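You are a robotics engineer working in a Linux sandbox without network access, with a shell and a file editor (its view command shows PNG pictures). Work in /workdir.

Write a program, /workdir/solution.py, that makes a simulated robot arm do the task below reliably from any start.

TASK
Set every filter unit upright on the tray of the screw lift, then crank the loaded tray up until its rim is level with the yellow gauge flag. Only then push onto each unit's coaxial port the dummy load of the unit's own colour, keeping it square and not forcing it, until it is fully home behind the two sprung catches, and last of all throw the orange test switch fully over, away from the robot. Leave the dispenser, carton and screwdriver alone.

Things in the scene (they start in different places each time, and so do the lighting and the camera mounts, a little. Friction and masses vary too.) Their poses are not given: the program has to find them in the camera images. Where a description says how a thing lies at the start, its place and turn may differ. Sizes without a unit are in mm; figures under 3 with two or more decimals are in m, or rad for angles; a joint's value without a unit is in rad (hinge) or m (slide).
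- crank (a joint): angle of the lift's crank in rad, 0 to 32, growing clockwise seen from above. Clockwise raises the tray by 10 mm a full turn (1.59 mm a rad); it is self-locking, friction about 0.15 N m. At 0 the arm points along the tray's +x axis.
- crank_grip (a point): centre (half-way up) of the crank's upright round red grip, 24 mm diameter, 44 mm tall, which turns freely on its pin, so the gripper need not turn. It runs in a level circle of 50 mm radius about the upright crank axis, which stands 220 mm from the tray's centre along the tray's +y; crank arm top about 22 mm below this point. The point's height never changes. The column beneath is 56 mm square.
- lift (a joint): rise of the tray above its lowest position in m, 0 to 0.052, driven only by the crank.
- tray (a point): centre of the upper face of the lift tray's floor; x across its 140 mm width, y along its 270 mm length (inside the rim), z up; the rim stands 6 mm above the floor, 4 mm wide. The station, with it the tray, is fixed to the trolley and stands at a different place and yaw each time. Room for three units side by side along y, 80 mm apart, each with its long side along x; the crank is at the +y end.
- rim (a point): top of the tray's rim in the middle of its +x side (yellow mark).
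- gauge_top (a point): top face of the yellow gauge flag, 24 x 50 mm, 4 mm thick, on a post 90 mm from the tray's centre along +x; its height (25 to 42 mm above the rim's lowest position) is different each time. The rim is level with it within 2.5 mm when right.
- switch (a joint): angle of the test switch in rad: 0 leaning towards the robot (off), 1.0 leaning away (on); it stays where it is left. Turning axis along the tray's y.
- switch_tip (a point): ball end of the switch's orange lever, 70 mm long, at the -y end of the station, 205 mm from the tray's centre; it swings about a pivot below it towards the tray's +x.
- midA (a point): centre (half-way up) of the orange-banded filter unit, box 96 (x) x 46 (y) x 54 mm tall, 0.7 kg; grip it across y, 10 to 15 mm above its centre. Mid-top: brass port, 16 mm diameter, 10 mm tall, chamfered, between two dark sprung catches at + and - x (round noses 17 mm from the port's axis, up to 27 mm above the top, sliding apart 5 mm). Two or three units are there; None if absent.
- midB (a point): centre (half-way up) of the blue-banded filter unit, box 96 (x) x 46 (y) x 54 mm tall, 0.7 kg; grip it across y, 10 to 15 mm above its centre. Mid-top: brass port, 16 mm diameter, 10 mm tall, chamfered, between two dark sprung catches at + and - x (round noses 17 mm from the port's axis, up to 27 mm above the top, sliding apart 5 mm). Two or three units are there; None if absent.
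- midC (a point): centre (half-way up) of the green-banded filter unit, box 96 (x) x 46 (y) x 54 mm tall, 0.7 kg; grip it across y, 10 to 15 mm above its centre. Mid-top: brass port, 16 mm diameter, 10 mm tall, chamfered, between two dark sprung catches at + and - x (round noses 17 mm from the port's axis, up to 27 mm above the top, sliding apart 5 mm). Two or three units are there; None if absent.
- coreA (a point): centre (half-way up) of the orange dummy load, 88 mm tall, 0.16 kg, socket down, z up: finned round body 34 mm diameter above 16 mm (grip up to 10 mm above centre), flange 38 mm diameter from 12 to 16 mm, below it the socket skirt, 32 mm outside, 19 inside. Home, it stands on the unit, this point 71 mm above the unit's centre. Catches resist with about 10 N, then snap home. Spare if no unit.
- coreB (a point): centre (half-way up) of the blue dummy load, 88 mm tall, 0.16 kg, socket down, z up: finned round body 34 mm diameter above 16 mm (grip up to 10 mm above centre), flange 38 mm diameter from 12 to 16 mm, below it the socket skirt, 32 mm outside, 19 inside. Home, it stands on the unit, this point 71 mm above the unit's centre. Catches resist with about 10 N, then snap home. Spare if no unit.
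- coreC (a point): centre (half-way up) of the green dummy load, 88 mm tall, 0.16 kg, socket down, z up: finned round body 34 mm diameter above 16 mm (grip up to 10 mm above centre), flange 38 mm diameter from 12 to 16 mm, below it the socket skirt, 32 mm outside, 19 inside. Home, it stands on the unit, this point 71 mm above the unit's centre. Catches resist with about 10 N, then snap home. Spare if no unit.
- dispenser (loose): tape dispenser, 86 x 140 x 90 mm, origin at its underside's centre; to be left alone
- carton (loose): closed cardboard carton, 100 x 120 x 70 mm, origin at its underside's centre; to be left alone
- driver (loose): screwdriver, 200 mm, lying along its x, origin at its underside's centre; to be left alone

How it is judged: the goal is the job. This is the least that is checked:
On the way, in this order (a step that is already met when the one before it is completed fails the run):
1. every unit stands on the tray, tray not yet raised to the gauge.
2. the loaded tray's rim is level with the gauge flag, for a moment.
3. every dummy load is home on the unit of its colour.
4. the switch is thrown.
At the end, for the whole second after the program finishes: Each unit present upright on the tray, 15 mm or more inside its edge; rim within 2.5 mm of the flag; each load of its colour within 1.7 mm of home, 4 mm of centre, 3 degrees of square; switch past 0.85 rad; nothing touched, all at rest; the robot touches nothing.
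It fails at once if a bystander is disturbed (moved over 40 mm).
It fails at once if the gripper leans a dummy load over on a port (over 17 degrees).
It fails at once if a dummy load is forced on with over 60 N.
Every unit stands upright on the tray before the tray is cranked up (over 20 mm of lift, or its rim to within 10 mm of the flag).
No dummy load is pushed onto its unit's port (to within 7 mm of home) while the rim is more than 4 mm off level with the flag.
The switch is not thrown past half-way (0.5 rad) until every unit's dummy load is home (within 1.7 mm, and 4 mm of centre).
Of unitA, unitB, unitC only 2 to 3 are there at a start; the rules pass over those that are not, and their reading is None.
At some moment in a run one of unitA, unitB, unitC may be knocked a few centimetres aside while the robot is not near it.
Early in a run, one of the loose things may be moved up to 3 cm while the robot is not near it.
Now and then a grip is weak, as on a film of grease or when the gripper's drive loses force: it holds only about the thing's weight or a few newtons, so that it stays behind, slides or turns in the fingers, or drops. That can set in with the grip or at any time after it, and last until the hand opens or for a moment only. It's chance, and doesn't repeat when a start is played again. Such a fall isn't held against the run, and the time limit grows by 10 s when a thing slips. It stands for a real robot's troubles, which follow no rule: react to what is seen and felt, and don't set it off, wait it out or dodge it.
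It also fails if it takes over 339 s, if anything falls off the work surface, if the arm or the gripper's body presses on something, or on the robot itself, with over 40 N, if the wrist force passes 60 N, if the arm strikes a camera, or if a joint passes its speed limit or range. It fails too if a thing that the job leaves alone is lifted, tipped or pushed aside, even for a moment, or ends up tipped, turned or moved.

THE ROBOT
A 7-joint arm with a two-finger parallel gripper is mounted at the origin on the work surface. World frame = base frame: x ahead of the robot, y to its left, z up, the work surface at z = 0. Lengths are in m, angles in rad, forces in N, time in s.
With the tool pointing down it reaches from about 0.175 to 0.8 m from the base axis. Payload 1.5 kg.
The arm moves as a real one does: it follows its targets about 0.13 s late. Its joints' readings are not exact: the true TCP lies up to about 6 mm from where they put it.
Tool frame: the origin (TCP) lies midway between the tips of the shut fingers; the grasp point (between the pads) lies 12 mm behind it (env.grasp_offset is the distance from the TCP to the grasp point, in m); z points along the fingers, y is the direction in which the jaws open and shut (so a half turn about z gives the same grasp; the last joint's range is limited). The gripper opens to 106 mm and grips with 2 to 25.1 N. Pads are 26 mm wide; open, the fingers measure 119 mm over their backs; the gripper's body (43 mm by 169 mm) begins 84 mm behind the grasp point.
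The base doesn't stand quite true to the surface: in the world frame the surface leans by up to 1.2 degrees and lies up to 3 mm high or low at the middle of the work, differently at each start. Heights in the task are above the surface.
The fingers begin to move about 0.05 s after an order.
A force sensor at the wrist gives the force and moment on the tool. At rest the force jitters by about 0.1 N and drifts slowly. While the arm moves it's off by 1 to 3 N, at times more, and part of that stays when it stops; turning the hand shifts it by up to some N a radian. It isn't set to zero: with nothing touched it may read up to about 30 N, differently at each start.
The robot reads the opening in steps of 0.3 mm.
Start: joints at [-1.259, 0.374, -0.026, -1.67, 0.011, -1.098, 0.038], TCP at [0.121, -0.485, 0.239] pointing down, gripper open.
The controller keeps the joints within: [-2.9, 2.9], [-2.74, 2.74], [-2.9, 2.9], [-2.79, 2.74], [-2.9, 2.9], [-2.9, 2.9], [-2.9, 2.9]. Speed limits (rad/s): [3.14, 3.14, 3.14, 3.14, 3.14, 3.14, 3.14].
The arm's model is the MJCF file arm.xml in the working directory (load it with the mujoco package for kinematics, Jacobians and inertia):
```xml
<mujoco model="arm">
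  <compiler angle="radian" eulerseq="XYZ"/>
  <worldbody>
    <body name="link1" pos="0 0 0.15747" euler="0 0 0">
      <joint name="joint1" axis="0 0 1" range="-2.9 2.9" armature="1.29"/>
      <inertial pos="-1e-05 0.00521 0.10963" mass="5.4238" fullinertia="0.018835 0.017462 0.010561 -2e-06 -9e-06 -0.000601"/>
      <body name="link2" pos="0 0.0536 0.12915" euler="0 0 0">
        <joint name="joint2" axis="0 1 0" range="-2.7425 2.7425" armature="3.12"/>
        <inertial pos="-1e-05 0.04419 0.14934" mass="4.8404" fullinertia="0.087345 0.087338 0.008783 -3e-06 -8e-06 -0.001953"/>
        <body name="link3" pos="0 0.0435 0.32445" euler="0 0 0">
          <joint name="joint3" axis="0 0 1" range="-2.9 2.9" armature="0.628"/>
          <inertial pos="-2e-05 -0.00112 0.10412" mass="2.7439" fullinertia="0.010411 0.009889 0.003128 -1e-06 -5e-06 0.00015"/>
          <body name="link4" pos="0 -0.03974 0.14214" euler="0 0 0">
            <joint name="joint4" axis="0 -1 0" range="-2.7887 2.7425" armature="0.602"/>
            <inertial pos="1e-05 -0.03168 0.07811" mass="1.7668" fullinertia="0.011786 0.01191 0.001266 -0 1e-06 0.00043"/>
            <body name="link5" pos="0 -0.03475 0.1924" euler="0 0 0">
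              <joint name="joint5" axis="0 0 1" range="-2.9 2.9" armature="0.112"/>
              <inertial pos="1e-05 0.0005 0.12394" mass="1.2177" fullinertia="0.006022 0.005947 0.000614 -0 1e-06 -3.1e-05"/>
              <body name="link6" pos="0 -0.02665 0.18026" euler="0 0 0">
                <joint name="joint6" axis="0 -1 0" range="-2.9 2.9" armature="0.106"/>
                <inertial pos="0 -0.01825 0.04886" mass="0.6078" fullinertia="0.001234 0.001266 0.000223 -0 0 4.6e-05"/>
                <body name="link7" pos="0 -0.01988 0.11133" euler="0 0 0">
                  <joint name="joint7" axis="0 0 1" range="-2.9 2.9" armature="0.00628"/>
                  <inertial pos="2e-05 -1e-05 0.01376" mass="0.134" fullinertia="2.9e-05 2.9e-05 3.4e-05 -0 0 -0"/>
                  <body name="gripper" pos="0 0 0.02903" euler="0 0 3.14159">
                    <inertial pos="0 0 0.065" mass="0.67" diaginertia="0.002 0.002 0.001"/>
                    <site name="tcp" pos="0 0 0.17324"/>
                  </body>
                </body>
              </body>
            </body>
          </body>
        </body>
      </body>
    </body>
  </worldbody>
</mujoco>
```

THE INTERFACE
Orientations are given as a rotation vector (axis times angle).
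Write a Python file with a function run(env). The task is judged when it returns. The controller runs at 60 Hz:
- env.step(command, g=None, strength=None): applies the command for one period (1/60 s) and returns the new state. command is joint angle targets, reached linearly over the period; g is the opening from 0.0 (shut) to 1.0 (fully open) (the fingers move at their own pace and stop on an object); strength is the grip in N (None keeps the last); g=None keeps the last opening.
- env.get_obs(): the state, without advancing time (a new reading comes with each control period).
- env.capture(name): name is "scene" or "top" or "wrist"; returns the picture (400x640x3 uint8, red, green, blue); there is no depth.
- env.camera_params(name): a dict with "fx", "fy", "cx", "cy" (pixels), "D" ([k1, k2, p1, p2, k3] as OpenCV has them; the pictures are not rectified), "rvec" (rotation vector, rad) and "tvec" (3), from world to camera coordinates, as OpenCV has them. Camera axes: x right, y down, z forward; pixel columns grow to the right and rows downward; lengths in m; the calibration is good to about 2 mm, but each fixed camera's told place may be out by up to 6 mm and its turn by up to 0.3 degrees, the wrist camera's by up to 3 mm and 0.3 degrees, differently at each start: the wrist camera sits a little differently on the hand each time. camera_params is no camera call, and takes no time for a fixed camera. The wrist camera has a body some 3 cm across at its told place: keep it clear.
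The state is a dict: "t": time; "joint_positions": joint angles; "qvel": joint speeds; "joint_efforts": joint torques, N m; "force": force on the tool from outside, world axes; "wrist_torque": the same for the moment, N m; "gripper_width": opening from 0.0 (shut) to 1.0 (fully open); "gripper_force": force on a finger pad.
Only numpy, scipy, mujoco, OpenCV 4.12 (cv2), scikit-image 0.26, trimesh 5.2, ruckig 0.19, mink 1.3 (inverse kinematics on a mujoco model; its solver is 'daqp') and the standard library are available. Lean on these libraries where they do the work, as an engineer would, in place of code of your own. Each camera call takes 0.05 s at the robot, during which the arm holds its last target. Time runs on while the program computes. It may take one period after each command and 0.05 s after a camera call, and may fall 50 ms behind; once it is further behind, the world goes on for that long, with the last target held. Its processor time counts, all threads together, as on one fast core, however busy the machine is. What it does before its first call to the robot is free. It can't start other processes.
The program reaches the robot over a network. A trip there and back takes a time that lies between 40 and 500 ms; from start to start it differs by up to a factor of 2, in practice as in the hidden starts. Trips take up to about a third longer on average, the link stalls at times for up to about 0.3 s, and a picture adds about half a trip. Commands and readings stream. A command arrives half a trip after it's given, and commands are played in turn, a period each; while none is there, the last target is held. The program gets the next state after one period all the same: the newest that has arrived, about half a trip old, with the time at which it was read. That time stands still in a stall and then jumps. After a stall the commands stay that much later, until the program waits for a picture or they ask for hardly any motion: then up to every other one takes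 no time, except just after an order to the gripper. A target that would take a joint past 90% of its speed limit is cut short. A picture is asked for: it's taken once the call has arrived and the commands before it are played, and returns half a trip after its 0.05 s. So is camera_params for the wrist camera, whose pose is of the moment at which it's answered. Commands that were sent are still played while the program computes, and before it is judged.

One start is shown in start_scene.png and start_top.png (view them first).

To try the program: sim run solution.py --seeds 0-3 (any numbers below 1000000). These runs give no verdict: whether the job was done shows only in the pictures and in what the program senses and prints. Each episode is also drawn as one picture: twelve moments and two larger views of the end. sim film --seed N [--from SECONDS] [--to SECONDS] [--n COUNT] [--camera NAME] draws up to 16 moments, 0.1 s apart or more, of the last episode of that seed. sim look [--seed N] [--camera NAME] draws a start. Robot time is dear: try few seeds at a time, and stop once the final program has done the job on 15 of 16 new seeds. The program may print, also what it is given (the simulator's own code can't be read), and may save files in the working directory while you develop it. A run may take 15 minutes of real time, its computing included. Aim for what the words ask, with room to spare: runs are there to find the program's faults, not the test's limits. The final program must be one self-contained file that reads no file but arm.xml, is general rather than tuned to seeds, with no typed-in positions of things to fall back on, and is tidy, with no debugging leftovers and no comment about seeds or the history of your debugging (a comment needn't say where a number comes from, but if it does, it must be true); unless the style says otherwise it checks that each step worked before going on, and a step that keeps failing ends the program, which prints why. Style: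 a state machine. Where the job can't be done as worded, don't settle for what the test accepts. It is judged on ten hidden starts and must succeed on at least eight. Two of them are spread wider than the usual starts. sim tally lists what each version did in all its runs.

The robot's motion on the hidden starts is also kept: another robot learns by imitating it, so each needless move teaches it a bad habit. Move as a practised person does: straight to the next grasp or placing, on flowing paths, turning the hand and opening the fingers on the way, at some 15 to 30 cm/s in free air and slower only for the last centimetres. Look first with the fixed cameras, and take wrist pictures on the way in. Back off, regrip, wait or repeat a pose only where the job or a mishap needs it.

```bash
cd /workdir; ls -la; sim --help; nproc; python -V
```

View /workdir/start_scene.png

View /workdir/start_top.png

```text
total 696
drwxr-xr-x  3 agent agent   4096 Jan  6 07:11 .
drwxr-xr-x 23 root  root    4096 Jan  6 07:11 ..
-rw-r--r--  1 agent agent   2411 Jan  1  1970 arm.xml
drwxr-xr-x  2 agent agent   4096 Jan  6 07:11 pics
-rw-r--r--  1 agent agent 367619 Jan  1  1970 start_scene.png
-rw-r--r--  1 agent agent 324135 Jan  1  1970 start_top.png
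usage: sim [-h] {run,look,film,tally} ...

positional arguments:
  {run,look,film,tally}

options:
  -h, --help            show this help message and exit
4
Python 3.13.15
```

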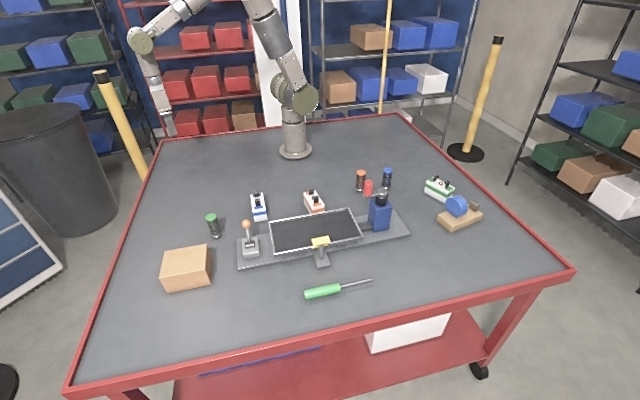

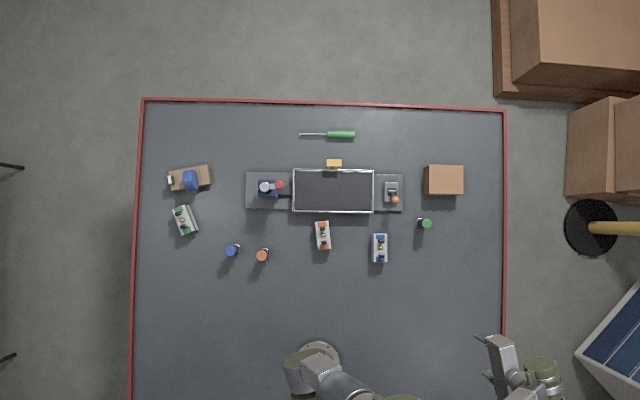

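```bash
cd /workdir; for c in run look film tally; do sim $c --help; done; ls pics; sim tally; pip list 2>/dev/null
```

```text
usage: sim run [-h] [--seeds SEEDS] [--film] program

positional arguments:
  program

options:
  -h, --help     show this help message and exit
  --seeds SEEDS
  --film
usage: sim look [-h] [--seed SEED] [--camera CAMERA]

options:
  -h, --help       show this help message and exit
  --seed SEED
  --camera CAMERA
usage: sim film [-h] [--seed SEED] [--from START] [--to STOP] [--n N]
                [--camera CAMERA]

options:
  -h, --help       show this help message and exit
  --seed SEED
  --from START
  --to STOP
  --n N
  --camera CAMERA
usage: sim tally [-h] [program]

positional arguments:
  program

options:
  -h, --help  show this help message and exit
no runs yet
```

```bash
cd /workdir; mkdir -p dev data; cat > dev/cap0.py <<'E'
import numpy as np, pickle, time, os
def run(env):
    o=env.get_obs(); print(o, env.grasp_offset, [a for a in dir(env) if not a.startswith('_')], os.getcwd())
    d={}
    for n in ['top','scene','wrist']:
        im=env.capture(n); t=env.get_obs()['t']; p=env.camera_params(n); print(n,p,t,env.get_obs()['t'])
        d[n]=(im,p)
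    d['obs']=o
    pickle.dump(d,open('data/start_%d.pkl'%(time.time()*1000%1e9),'wb'))
E
time sim run dev/cap0.py --seeds 0-7; ls data pics
```

```text
seed 0: ran (1.9 s)
  peaks (forces smoothed over 0.04 s; joint_speed as a share of its limit): {'wrist_N': 0.09, 'joint_speed': 0.0}
  printed:
    {'t': 0.0, 'joint_positions': array([-1.25857321,  0.37382175, -0.02525566, -1.67681193,  0.01270464,
           -1.09861508,  0.03781215]), 'qvel': array([-0.00499616, -0.00168305, -0.00465011, -0.00027915,  0.00011986,
            0.00374329,  0.00056771]), 'joint_efforts': array([ -0.1742597 , -25.52619316,  -1.61551849,   9.27444533,
            -0.64964843,   0.05051616,   0.02836129]), 'force': array([  6.68412496,  12.97212009, -21.73628907]), 'wrist_torque': array([ 0.43690381, -0.01777418,  0.12188333]), 'gripper_force': 0.0, 'gripper_width': 1.0003774297037176} 0.0115 ['IKError', 'camera_params', 'capture', 'get_obs', 'grasp_offset', 'step'] /workdir
    top {'fx': 359.4790387617724, 'fy': 359.4790387617724, 'cx': 323.3707004268497, 'cy': 198.6741572435676, 'D': array([-0.06961027,  0.        ,  0.        ,  0.        ,  0.        ]), 'rvec': array([ 2.16858461, -2.18536498,  0.07646194]), 'tvec': array([-0.01364469,  0.5907414 ,  1.22328456])} 0.1333 0.1333
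    scene {'fx': 302.78812670811106, 'fy': 302.78812670811106, 'cx': 322.2625297941055, 'cy': 201.11855809135778, 'D': array([-0.02924189,  0.        ,  0.        ,  0.        ,  0.        ]), 'rvec': array([ 1.83170519,  1.47694977, -0.68227545]), 'tvec': array([-0.12271361, -0.25831735,  1.453801  ])} 0.3 0.3
    wrist {'fx': 354.8821173623597, 'fy': 354.8821173623597, 'cx': 314.74997774383075, 'cy': 202.26817900713442, 'D': array([-0.06170953,  0.        ,  0.        ,  0.        ,  0.        ]), 'rvec': array([-0.37652428,  3.05449301,  0.44336371]), 'tvec': array([0.01569056, 0.43885553, 0.53474179])} 0.475 0.5583
seed 1: ran (2.03 s)
  peaks (forces smoothed over 0.04 s; joint_speed as a share of its limit): {'wrist_N': 0.23, 'joint_speed': 0.0}
  printed:
    {'t': 0.0, 'joint_positions': array([-1.25882933,  0.38066221, -0.02546632, -1.67664974,  0.01255981,
           -1.09850439,  0.03780109]), 'qvel': array([-0.00267268,  0.00880357,  0.00613069, -0.00436212,  0.00472587,
           -0.00036327,  0.00188685]), 'joint_efforts': array([  0.32815855, -23.22105276,  -1.3417929 ,   9.15724626,
            -0.57361123,   0.03149455,   0.02784911]), 'force': array([  1.96636192, -12.27741198,  -5.60258699]), 'wrist_torque': array([ 0.02913386, -0.02286315,  0.04434921]), 'gripper_force': 0.0, 'gripper_width': 1.0003774297037176} 0.0115 ['IKError', 'camera_params', 'capture', 'get_obs', 'grasp_offset', 'step'] /workdir
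    top {'fx': 359.4790387617724, 'fy': 359.4790387617724, 'cx': 323.3707004268497, 'cy': 198.6741572435676, 'D': array([-0.06961027,  0.        ,  0.        ,  0.        ,  0.        ]), 'rvec': array([ 2.16217595, -2.20628397,  0.07886249]), 'tvec': array([0.00876926, 0.58743986, 1.24644734])} 0.1583 0.1583
    scene {'fx': 302.78812670811106, 'fy': 302.78812670811106, 'cx': 322.2625297941055, 'cy': 201.11855809135778, 'D': array([-0.02924189,  0.        ,  0.        ,  0.        ,  0.        ]), 'rvec': array([ 1.82744516,  1.40890393, -0.70450095]), 'tvec': array([-0.15260694, -0.23819995,  1.44379244])} 0.3667 0.3667
    wrist {'fx': 354.8821173623597, 'fy': 354.8821173623597, 'cx': 314.74997774383075, 'cy': 202.26817900713442, 'D': array([-0.06170953,  0.        ,  0.        ,  0.        ,  0.        ]), 'rvec': array([-0.37550186,  3.05175692,  0.45336765]), 'tvec': array([0.01546744, 0.43706915, 0.53415449])} 0.575 0.6833
seed 2: ran (2.08 s)
  peaks (forces smoothed over 0.04 s; joint_speed as a share of its limit): {'wrist_N': 0.09, 'joint_speed': 0.0}
  printed:
    {'t': 0.0, 'joint_positions': array([-1.25849441,  0.37382728, -0.02520827, -1.67682622,  0.01273221,
           -1.09844459,  0.03780371]), 'qvel': array([-1.56299484e-04,  8.80358441e-04, -2.03113850e-04, -2.70134503e-03,
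            3.89540243e-04, -6.37008925e-05,  5.42748370e-04]), 'joint_efforts': array([-2.90544883e-01, -2.54799442e+01, -1.70641356e+00,  9.29001501e+00,
           -6.52389432e-01,  6.84102636e-02, -4.74492328e-03]), 'force': array([ -0.49863513,  -4.75186925, -18.62973369]), 'wrist_torque': array([ 0.08235702, -0.28232355,  0.06853389]), 'gripper_force': 0.0, 'gripper_width': 1.0003774297037176} 0.0115 ['IKError', 'camera_params', 'capture', 'get_obs', 'grasp_offset', 'step'] /workdir
    top {'fx': 359.4790387617724, 'fy': 359.4790387617724, 'cx': 323.3707004268497, 'cy': 198.6741572435676, 'D': array([-0.06961027,  0.        ,  0.        ,  0.        ,  0.        ]), 'rvec': array([ 2.19822406, -2.16536982,  0.10858971]), 'tvec': array([-0.02753699,  0.59243291,  1.24145676])} 0.1667 0.1667
    scene {'fx': 302.78812670811106, 'fy': 302.78812670811106, 'cx': 322.2625297941055, 'cy': 201.11855809135778, 'D': array([-0.02924189,  0.        ,  0.        ,  0.        ,  0.        ]), 'rvec': array([ 1.83424708,  1.48062714, -0.70908273]), 'tvec': array([-0.10342289, -0.27322166,  1.4593272 ])} 0.3917 0.3917
    wrist {'fx': 354.8821173623597, 'fy': 354.8821173623597, 'cx': 314.74997774383075, 'cy': 202.26817900713442, 'D': array([-0.06170953,  0.        ,  0.        ,  0.        ,  0.        ]), 'rvec': array([-0.37669667,  3.05455374,  0.44317919]), 'tvec': array([0.015725  , 0.43894407, 0.53469408])} 0.6083 0.725
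seed 3: ran (1.97 s)
  peaks (forces smoothed over 0.04 s; joint_speed as a share of its limit): {'wrist_N': 0.1, 'joint_speed': 0.0}
  printed:
    {'t': 0.0, 'joint_positions': array([-1.25838839,  0.38076468, -0.02508695, -1.66962145,  0.01282946,
           -1.09836925,  0.03780527]), 'qvel': array([-0.00234919,  0.00334922, -0.0028508 , -0.00279832, -0.00094524,
           -0.00208203, -0.00011677]), 'joint_efforts': array([ -0.57947421, -23.39899105,  -1.82738137,  10.41020506,
            -0.68329948,   0.06248481,   0.0341683 ]), 'force': array([ 6.09576637, -0.0714425 ,  0.47759891]), 'wrist_torque': array([-0.00704846, -0.0818918 ,  0.04440883]), 'gripper_force': 0.0, 'gripper_width': 1.0003774297037176} 0.0115 ['IKError', 'camera_params', 'capture', 'get_obs', 'grasp_offset', 'step'] /workdir
    top {'fx': 359.4790387617724, 'fy': 359.4790387617724, 'cx': 323.3707004268497, 'cy': 198.6741572435676, 'D': array([-0.06961027,  0.        ,  0.        ,  0.        ,  0.        ]), 'rvec': array([ 2.20137648, -2.15108791,  0.06452772]), 'tvec': array([-0.00428522,  0.5672109 ,  1.24794466])} 0.15 0.15
    scene {'fx': 302.78812670811106, 'fy': 302.78812670811106, 'cx': 322.2625297941055, 'cy': 201.11855809135778, 'D': array([-0.02924189,  0.        ,  0.        ,  0.        ,  0.        ]), 'rvec': array([ 1.85115188,  1.4809874 , -0.68443395]), 'tvec': array([-0.11225132, -0.28369336,  1.45289054])} 0.35 0.35
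    wrist {'fx': 354.8821173623597, 'fy': 354.8821173623597, 'cx': 314.74997774383075, 'cy': 202.26817900713442, 'D': array([-0.06170953,  0.        ,  0.        ,  0.        ,  0.        ]), 'rvec': array([-0.37722474,  3.05457094,  0.44264705]), 'tvec': array([0.01589992, 0.4424348 , 0.53439931])} 0.5333 0.625
seed 4: ran (1.87 s)
  peaks (forces smoothed over 0.04 s; joint_speed as a share of its limit): {'wrist_N': 0.12, 'joint_speed': 0.0}
  printed:
    {'t': 0.0, 'joint_positions': array([-1.25882405,  0.38076017, -0.0254456 , -1.66961799,  0.01259912,
           -1.09853515,  0.03779578]), 'qvel': array([-2.39799994e-03,  5.79392030e-04, -1.54266642e-03, -3.33610356e-05,
            1.06154686e-03, -1.55438850e-04,  1.15227207e-04]), 'joint_efforts': array([ 2.13681648e-01, -2.34079290e+01, -1.44980771e+00,  1.04536301e+01,
           -6.22432267e-01,  7.23247807e-02, -1.23712998e-02]), 'force': array([-15.11776503,  -1.221726  ,  -4.59743743]), 'wrist_torque': array([-0.06435697,  0.41214184,  0.13946476]), 'gripper_force': 0.0, 'gripper_width': 1.0003774297037176} 0.0115 ['IKError', 'camera_params', 'capture', 'get_obs', 'grasp_offset', 'step'] /workdir
    top {'fx': 359.4790387617724, 'fy': 359.4790387617724, 'cx': 323.3707004268497, 'cy': 198.6741572435676, 'D': array([-0.06961027,  0.        ,  0.        ,  0.        ,  0.        ]), 'rvec': array([ 2.18681465, -2.16200217,  0.07488857]), 'tvec': array([-0.00352855,  0.59317637,  1.24814852])} 0.1333 0.1333
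    scene {'fx': 302.78812670811106, 'fy': 302.78812670811106, 'cx': 322.2625297941055, 'cy': 201.11855809135778, 'D': array([-0.02924189,  0.        ,  0.        ,  0.        ,  0.        ]), 'rvec': array([ 1.81907914,  1.4416763 , -0.73778088]), 'tvec': array([-0.13484999, -0.21870224,  1.46842249])} 0.3 0.3
    wrist {'fx': 354.8821173623597, 'fy': 354.8821173623597, 'cx': 314.74997774383075, 'cy': 202.26817900713442, 'D': array([-0.06170953,  0.        ,  0.        ,  0.        ,  0.        ]), 'rvec': array([-0.37600773,  3.05441406,  0.44283725]), 'tvec': array([0.01568674, 0.44227891, 0.53446676])} 0.4583 0.5417
seed 5: ran (2.04 s)
  peaks (forces smoothed over 0.04 s; joint_speed as a share of its limit): {'wrist_N': 0.1, 'joint_speed': 0.0}
  printed:
    {'t': 0.0, 'joint_positions': array([-1.25852628,  0.38060831, -0.0252821 , -1.6696301 ,  0.01273856,
           -1.09868037,  0.03779162]), 'qvel': array([-0.00398844, -0.00089357, -0.00029328, -0.00014492,  0.00032171,
           -0.00484798, -0.00144088]), 'joint_efforts': array([ -0.23921968, -22.93127654,  -1.60274801,  10.51313756,
            -0.67466065,   0.07421867,   0.04087239]), 'force': array([  3.02053948, -15.27676151,  -2.96823808]), 'wrist_torque': array([-1.02492435, -0.1023612 , -0.50171057]), 'gripper_force': 0.0, 'gripper_width': 1.0003774297037176} 0.0115 ['IKError', 'camera_params', 'capture', 'get_obs', 'grasp_offset', 'step'] /workdir
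    top {'fx': 359.4790387617724, 'fy': 359.4790387617724, 'cx': 323.3707004268497, 'cy': 198.6741572435676, 'D': array([-0.06961027,  0.        ,  0.        ,  0.        ,  0.        ]), 'rvec': array([ 2.16645181, -2.20178405,  0.08186647]), 'tvec': array([-0.00666032,  0.57785032,  1.23532955])} 0.1583 0.1583
    scene {'fx': 302.78812670811106, 'fy': 302.78812670811106, 'cx': 322.2625297941055, 'cy': 201.11855809135778, 'D': array([-0.02924189,  0.        ,  0.        ,  0.        ,  0.        ]), 'rvec': array([ 1.81175499,  1.47080725, -0.67347386]), 'tvec': array([-0.12169421, -0.2596935 ,  1.4520025 ])} 0.375 0.375
    wrist {'fx': 354.8821173623597, 'fy': 354.8821173623597, 'cx': 314.74997774383075, 'cy': 202.26817900713442, 'D': array([-0.06170953,  0.        ,  0.        ,  0.        ,  0.        ]), 'rvec': array([-0.37668727,  3.05446659,  0.44286252]), 'tvec': array([0.0158073 , 0.44224541, 0.53451513])} 0.5917 0.6917
seed 6: ran (2.07 s)
  peaks (forces smoothed over 0.04 s; joint_speed as a share of its limit): {'wrist_N': 0.11, 'joint_speed': 0.0}
  printed:
    {'t': 0.0, 'joint_positions': array([-1.25880347,  0.38068639, -0.02546994, -1.66962348,  0.0125986 ,
           -1.098589  ,  0.03780387]), 'qvel': array([-0.000952  ,  0.00019156, -0.00140079,  0.00012014,  0.00061019,
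           -0.00113109,  0.00073261]), 'joint_efforts': array([ 2.48665639e-01, -2.31327517e+01, -1.39140930e+00,  1.05035037e+01,
           -6.44510427e-01,  6.94576508e-02,  6.30394194e-03]), 'force': array([-6.82313662, 17.22290547,  1.92757593]), 'wrist_torque': array([ 0.53870451,  0.26440408, -0.45488122]), 'gripper_force': 0.0, 'gripper_width': 1.0003774297037176} 0.0115 ['IKError', 'camera_params', 'capture', 'get_obs', 'grasp_offset', 'step'] /workdir
    top {'fx': 359.4790387617724, 'fy': 359.4790387617724, 'cx': 323.3707004268497, 'cy': 198.6741572435676, 'D': array([-0.06961027,  0.        ,  0.        ,  0.        ,  0.        ]), 'rvec': array([ 2.20996152, -2.18204692,  0.05205657]), 'tvec': array([-0.02793679,  0.59127845,  1.25364071])} 0.1583 0.1583
    scene {'fx': 302.78812670811106, 'fy': 302.78812670811106, 'cx': 322.2625297941055, 'cy': 201.11855809135778, 'D': array([-0.02924189,  0.        ,  0.        ,  0.        ,  0.        ]), 'rvec': array([ 1.83718699,  1.43977965, -0.69792629]), 'tvec': array([-0.14323743, -0.24526184,  1.45636953])} 0.3833 0.3833
    wrist {'fx': 354.8821173623597, 'fy': 354.8821173623597, 'cx': 314.74997774383075, 'cy': 202.26817900713442, 'D': array([-0.06170953,  0.        ,  0.        ,  0.        ,  0.        ]), 'rvec': array([-0.37603559,  3.05442317,  0.44280292]), 'tvec': array([0.01569232, 0.44226531, 0.53449068])} 0.5917 0.7167
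seed 7: ran (2.16 s)
  peaks (forces smoothed over 0.04 s; joint_speed as a share of its limit): {'wrist_N': 0.19, 'joint_speed': 0.0}
  printed:
    {'t': 0.0, 'joint_positions': array([-1.25840328,  0.38058585, -0.02518762, -1.67672048,  0.01277242,
           -1.09858958,  0.0378    ]), 'qvel': array([-0.00199019,  0.00934463,  0.00420083, -0.00885059,  0.00371174,
           -0.00154676, -0.00114632]), 'joint_efforts': array([-3.78281741e-01, -2.30221221e+01, -1.76690824e+00,  9.23301057e+00,
           -6.81404001e-01,  1.51094169e-02,  3.04884012e-02]), 'force': array([  3.61180646, -12.10335232,   1.35511724]), 'wrist_torque': array([-0.29429081, -0.09498678, -0.0968721 ]), 'gripper_force': 0.0, 'gripper_width': 1.0003774297037176} 0.0115 ['IKError', 'camera_params', 'capture', 'get_obs', 'grasp_offset', 'step'] /workdir
    top {'fx': 359.4790387617724, 'fy': 359.4790387617724, 'cx': 323.3707004268497, 'cy': 198.6741572435676, 'D': array([-0.06961027,  0.        ,  0.        ,  0.        ,  0.        ]), 'rvec': array([ 2.18481652, -2.12338926,  0.07556596]), 'tvec': array([-0.00980516,  0.58492365,  1.21612978])} 0.1833 0.1833
    scene {'fx': 302.78812670811106, 'fy': 302.78812670811106, 'cx': 322.2625297941055, 'cy': 201.11855809135778, 'D': array([-0.02924189,  0.        ,  0.        ,  0.        ,  0.        ]), 'rvec': array([ 1.85170783,  1.43286497, -0.69585095]), 'tvec': array([-0.12530132, -0.25662373,  1.42851366])} 0.4167 0.4167
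    wrist {'fx': 354.8821173623597, 'fy': 354.8821173623597, 'cx': 314.74997774383075, 'cy': 202.26817900713442, 'D': array([-0.06170953,  0.        ,  0.        ,  0.        ,  0.        ]), 'rvec': array([-0.37647914,  3.05182764,  0.45335891]), 'tvec': array([0.01563455, 0.43707121, 0.53417778])} 0.675 0.8
8 run
data:
start_219518179.pkl
start_219518183.pkl
start_219518188.pkl
start_219518250.pkl
start_219520936.pkl
start_219521141.pkl
start_219521148.pkl
start_219521184.pkl

pics:

real	0m6.146s
user	0m0.022s
sys	0m0.004s
```

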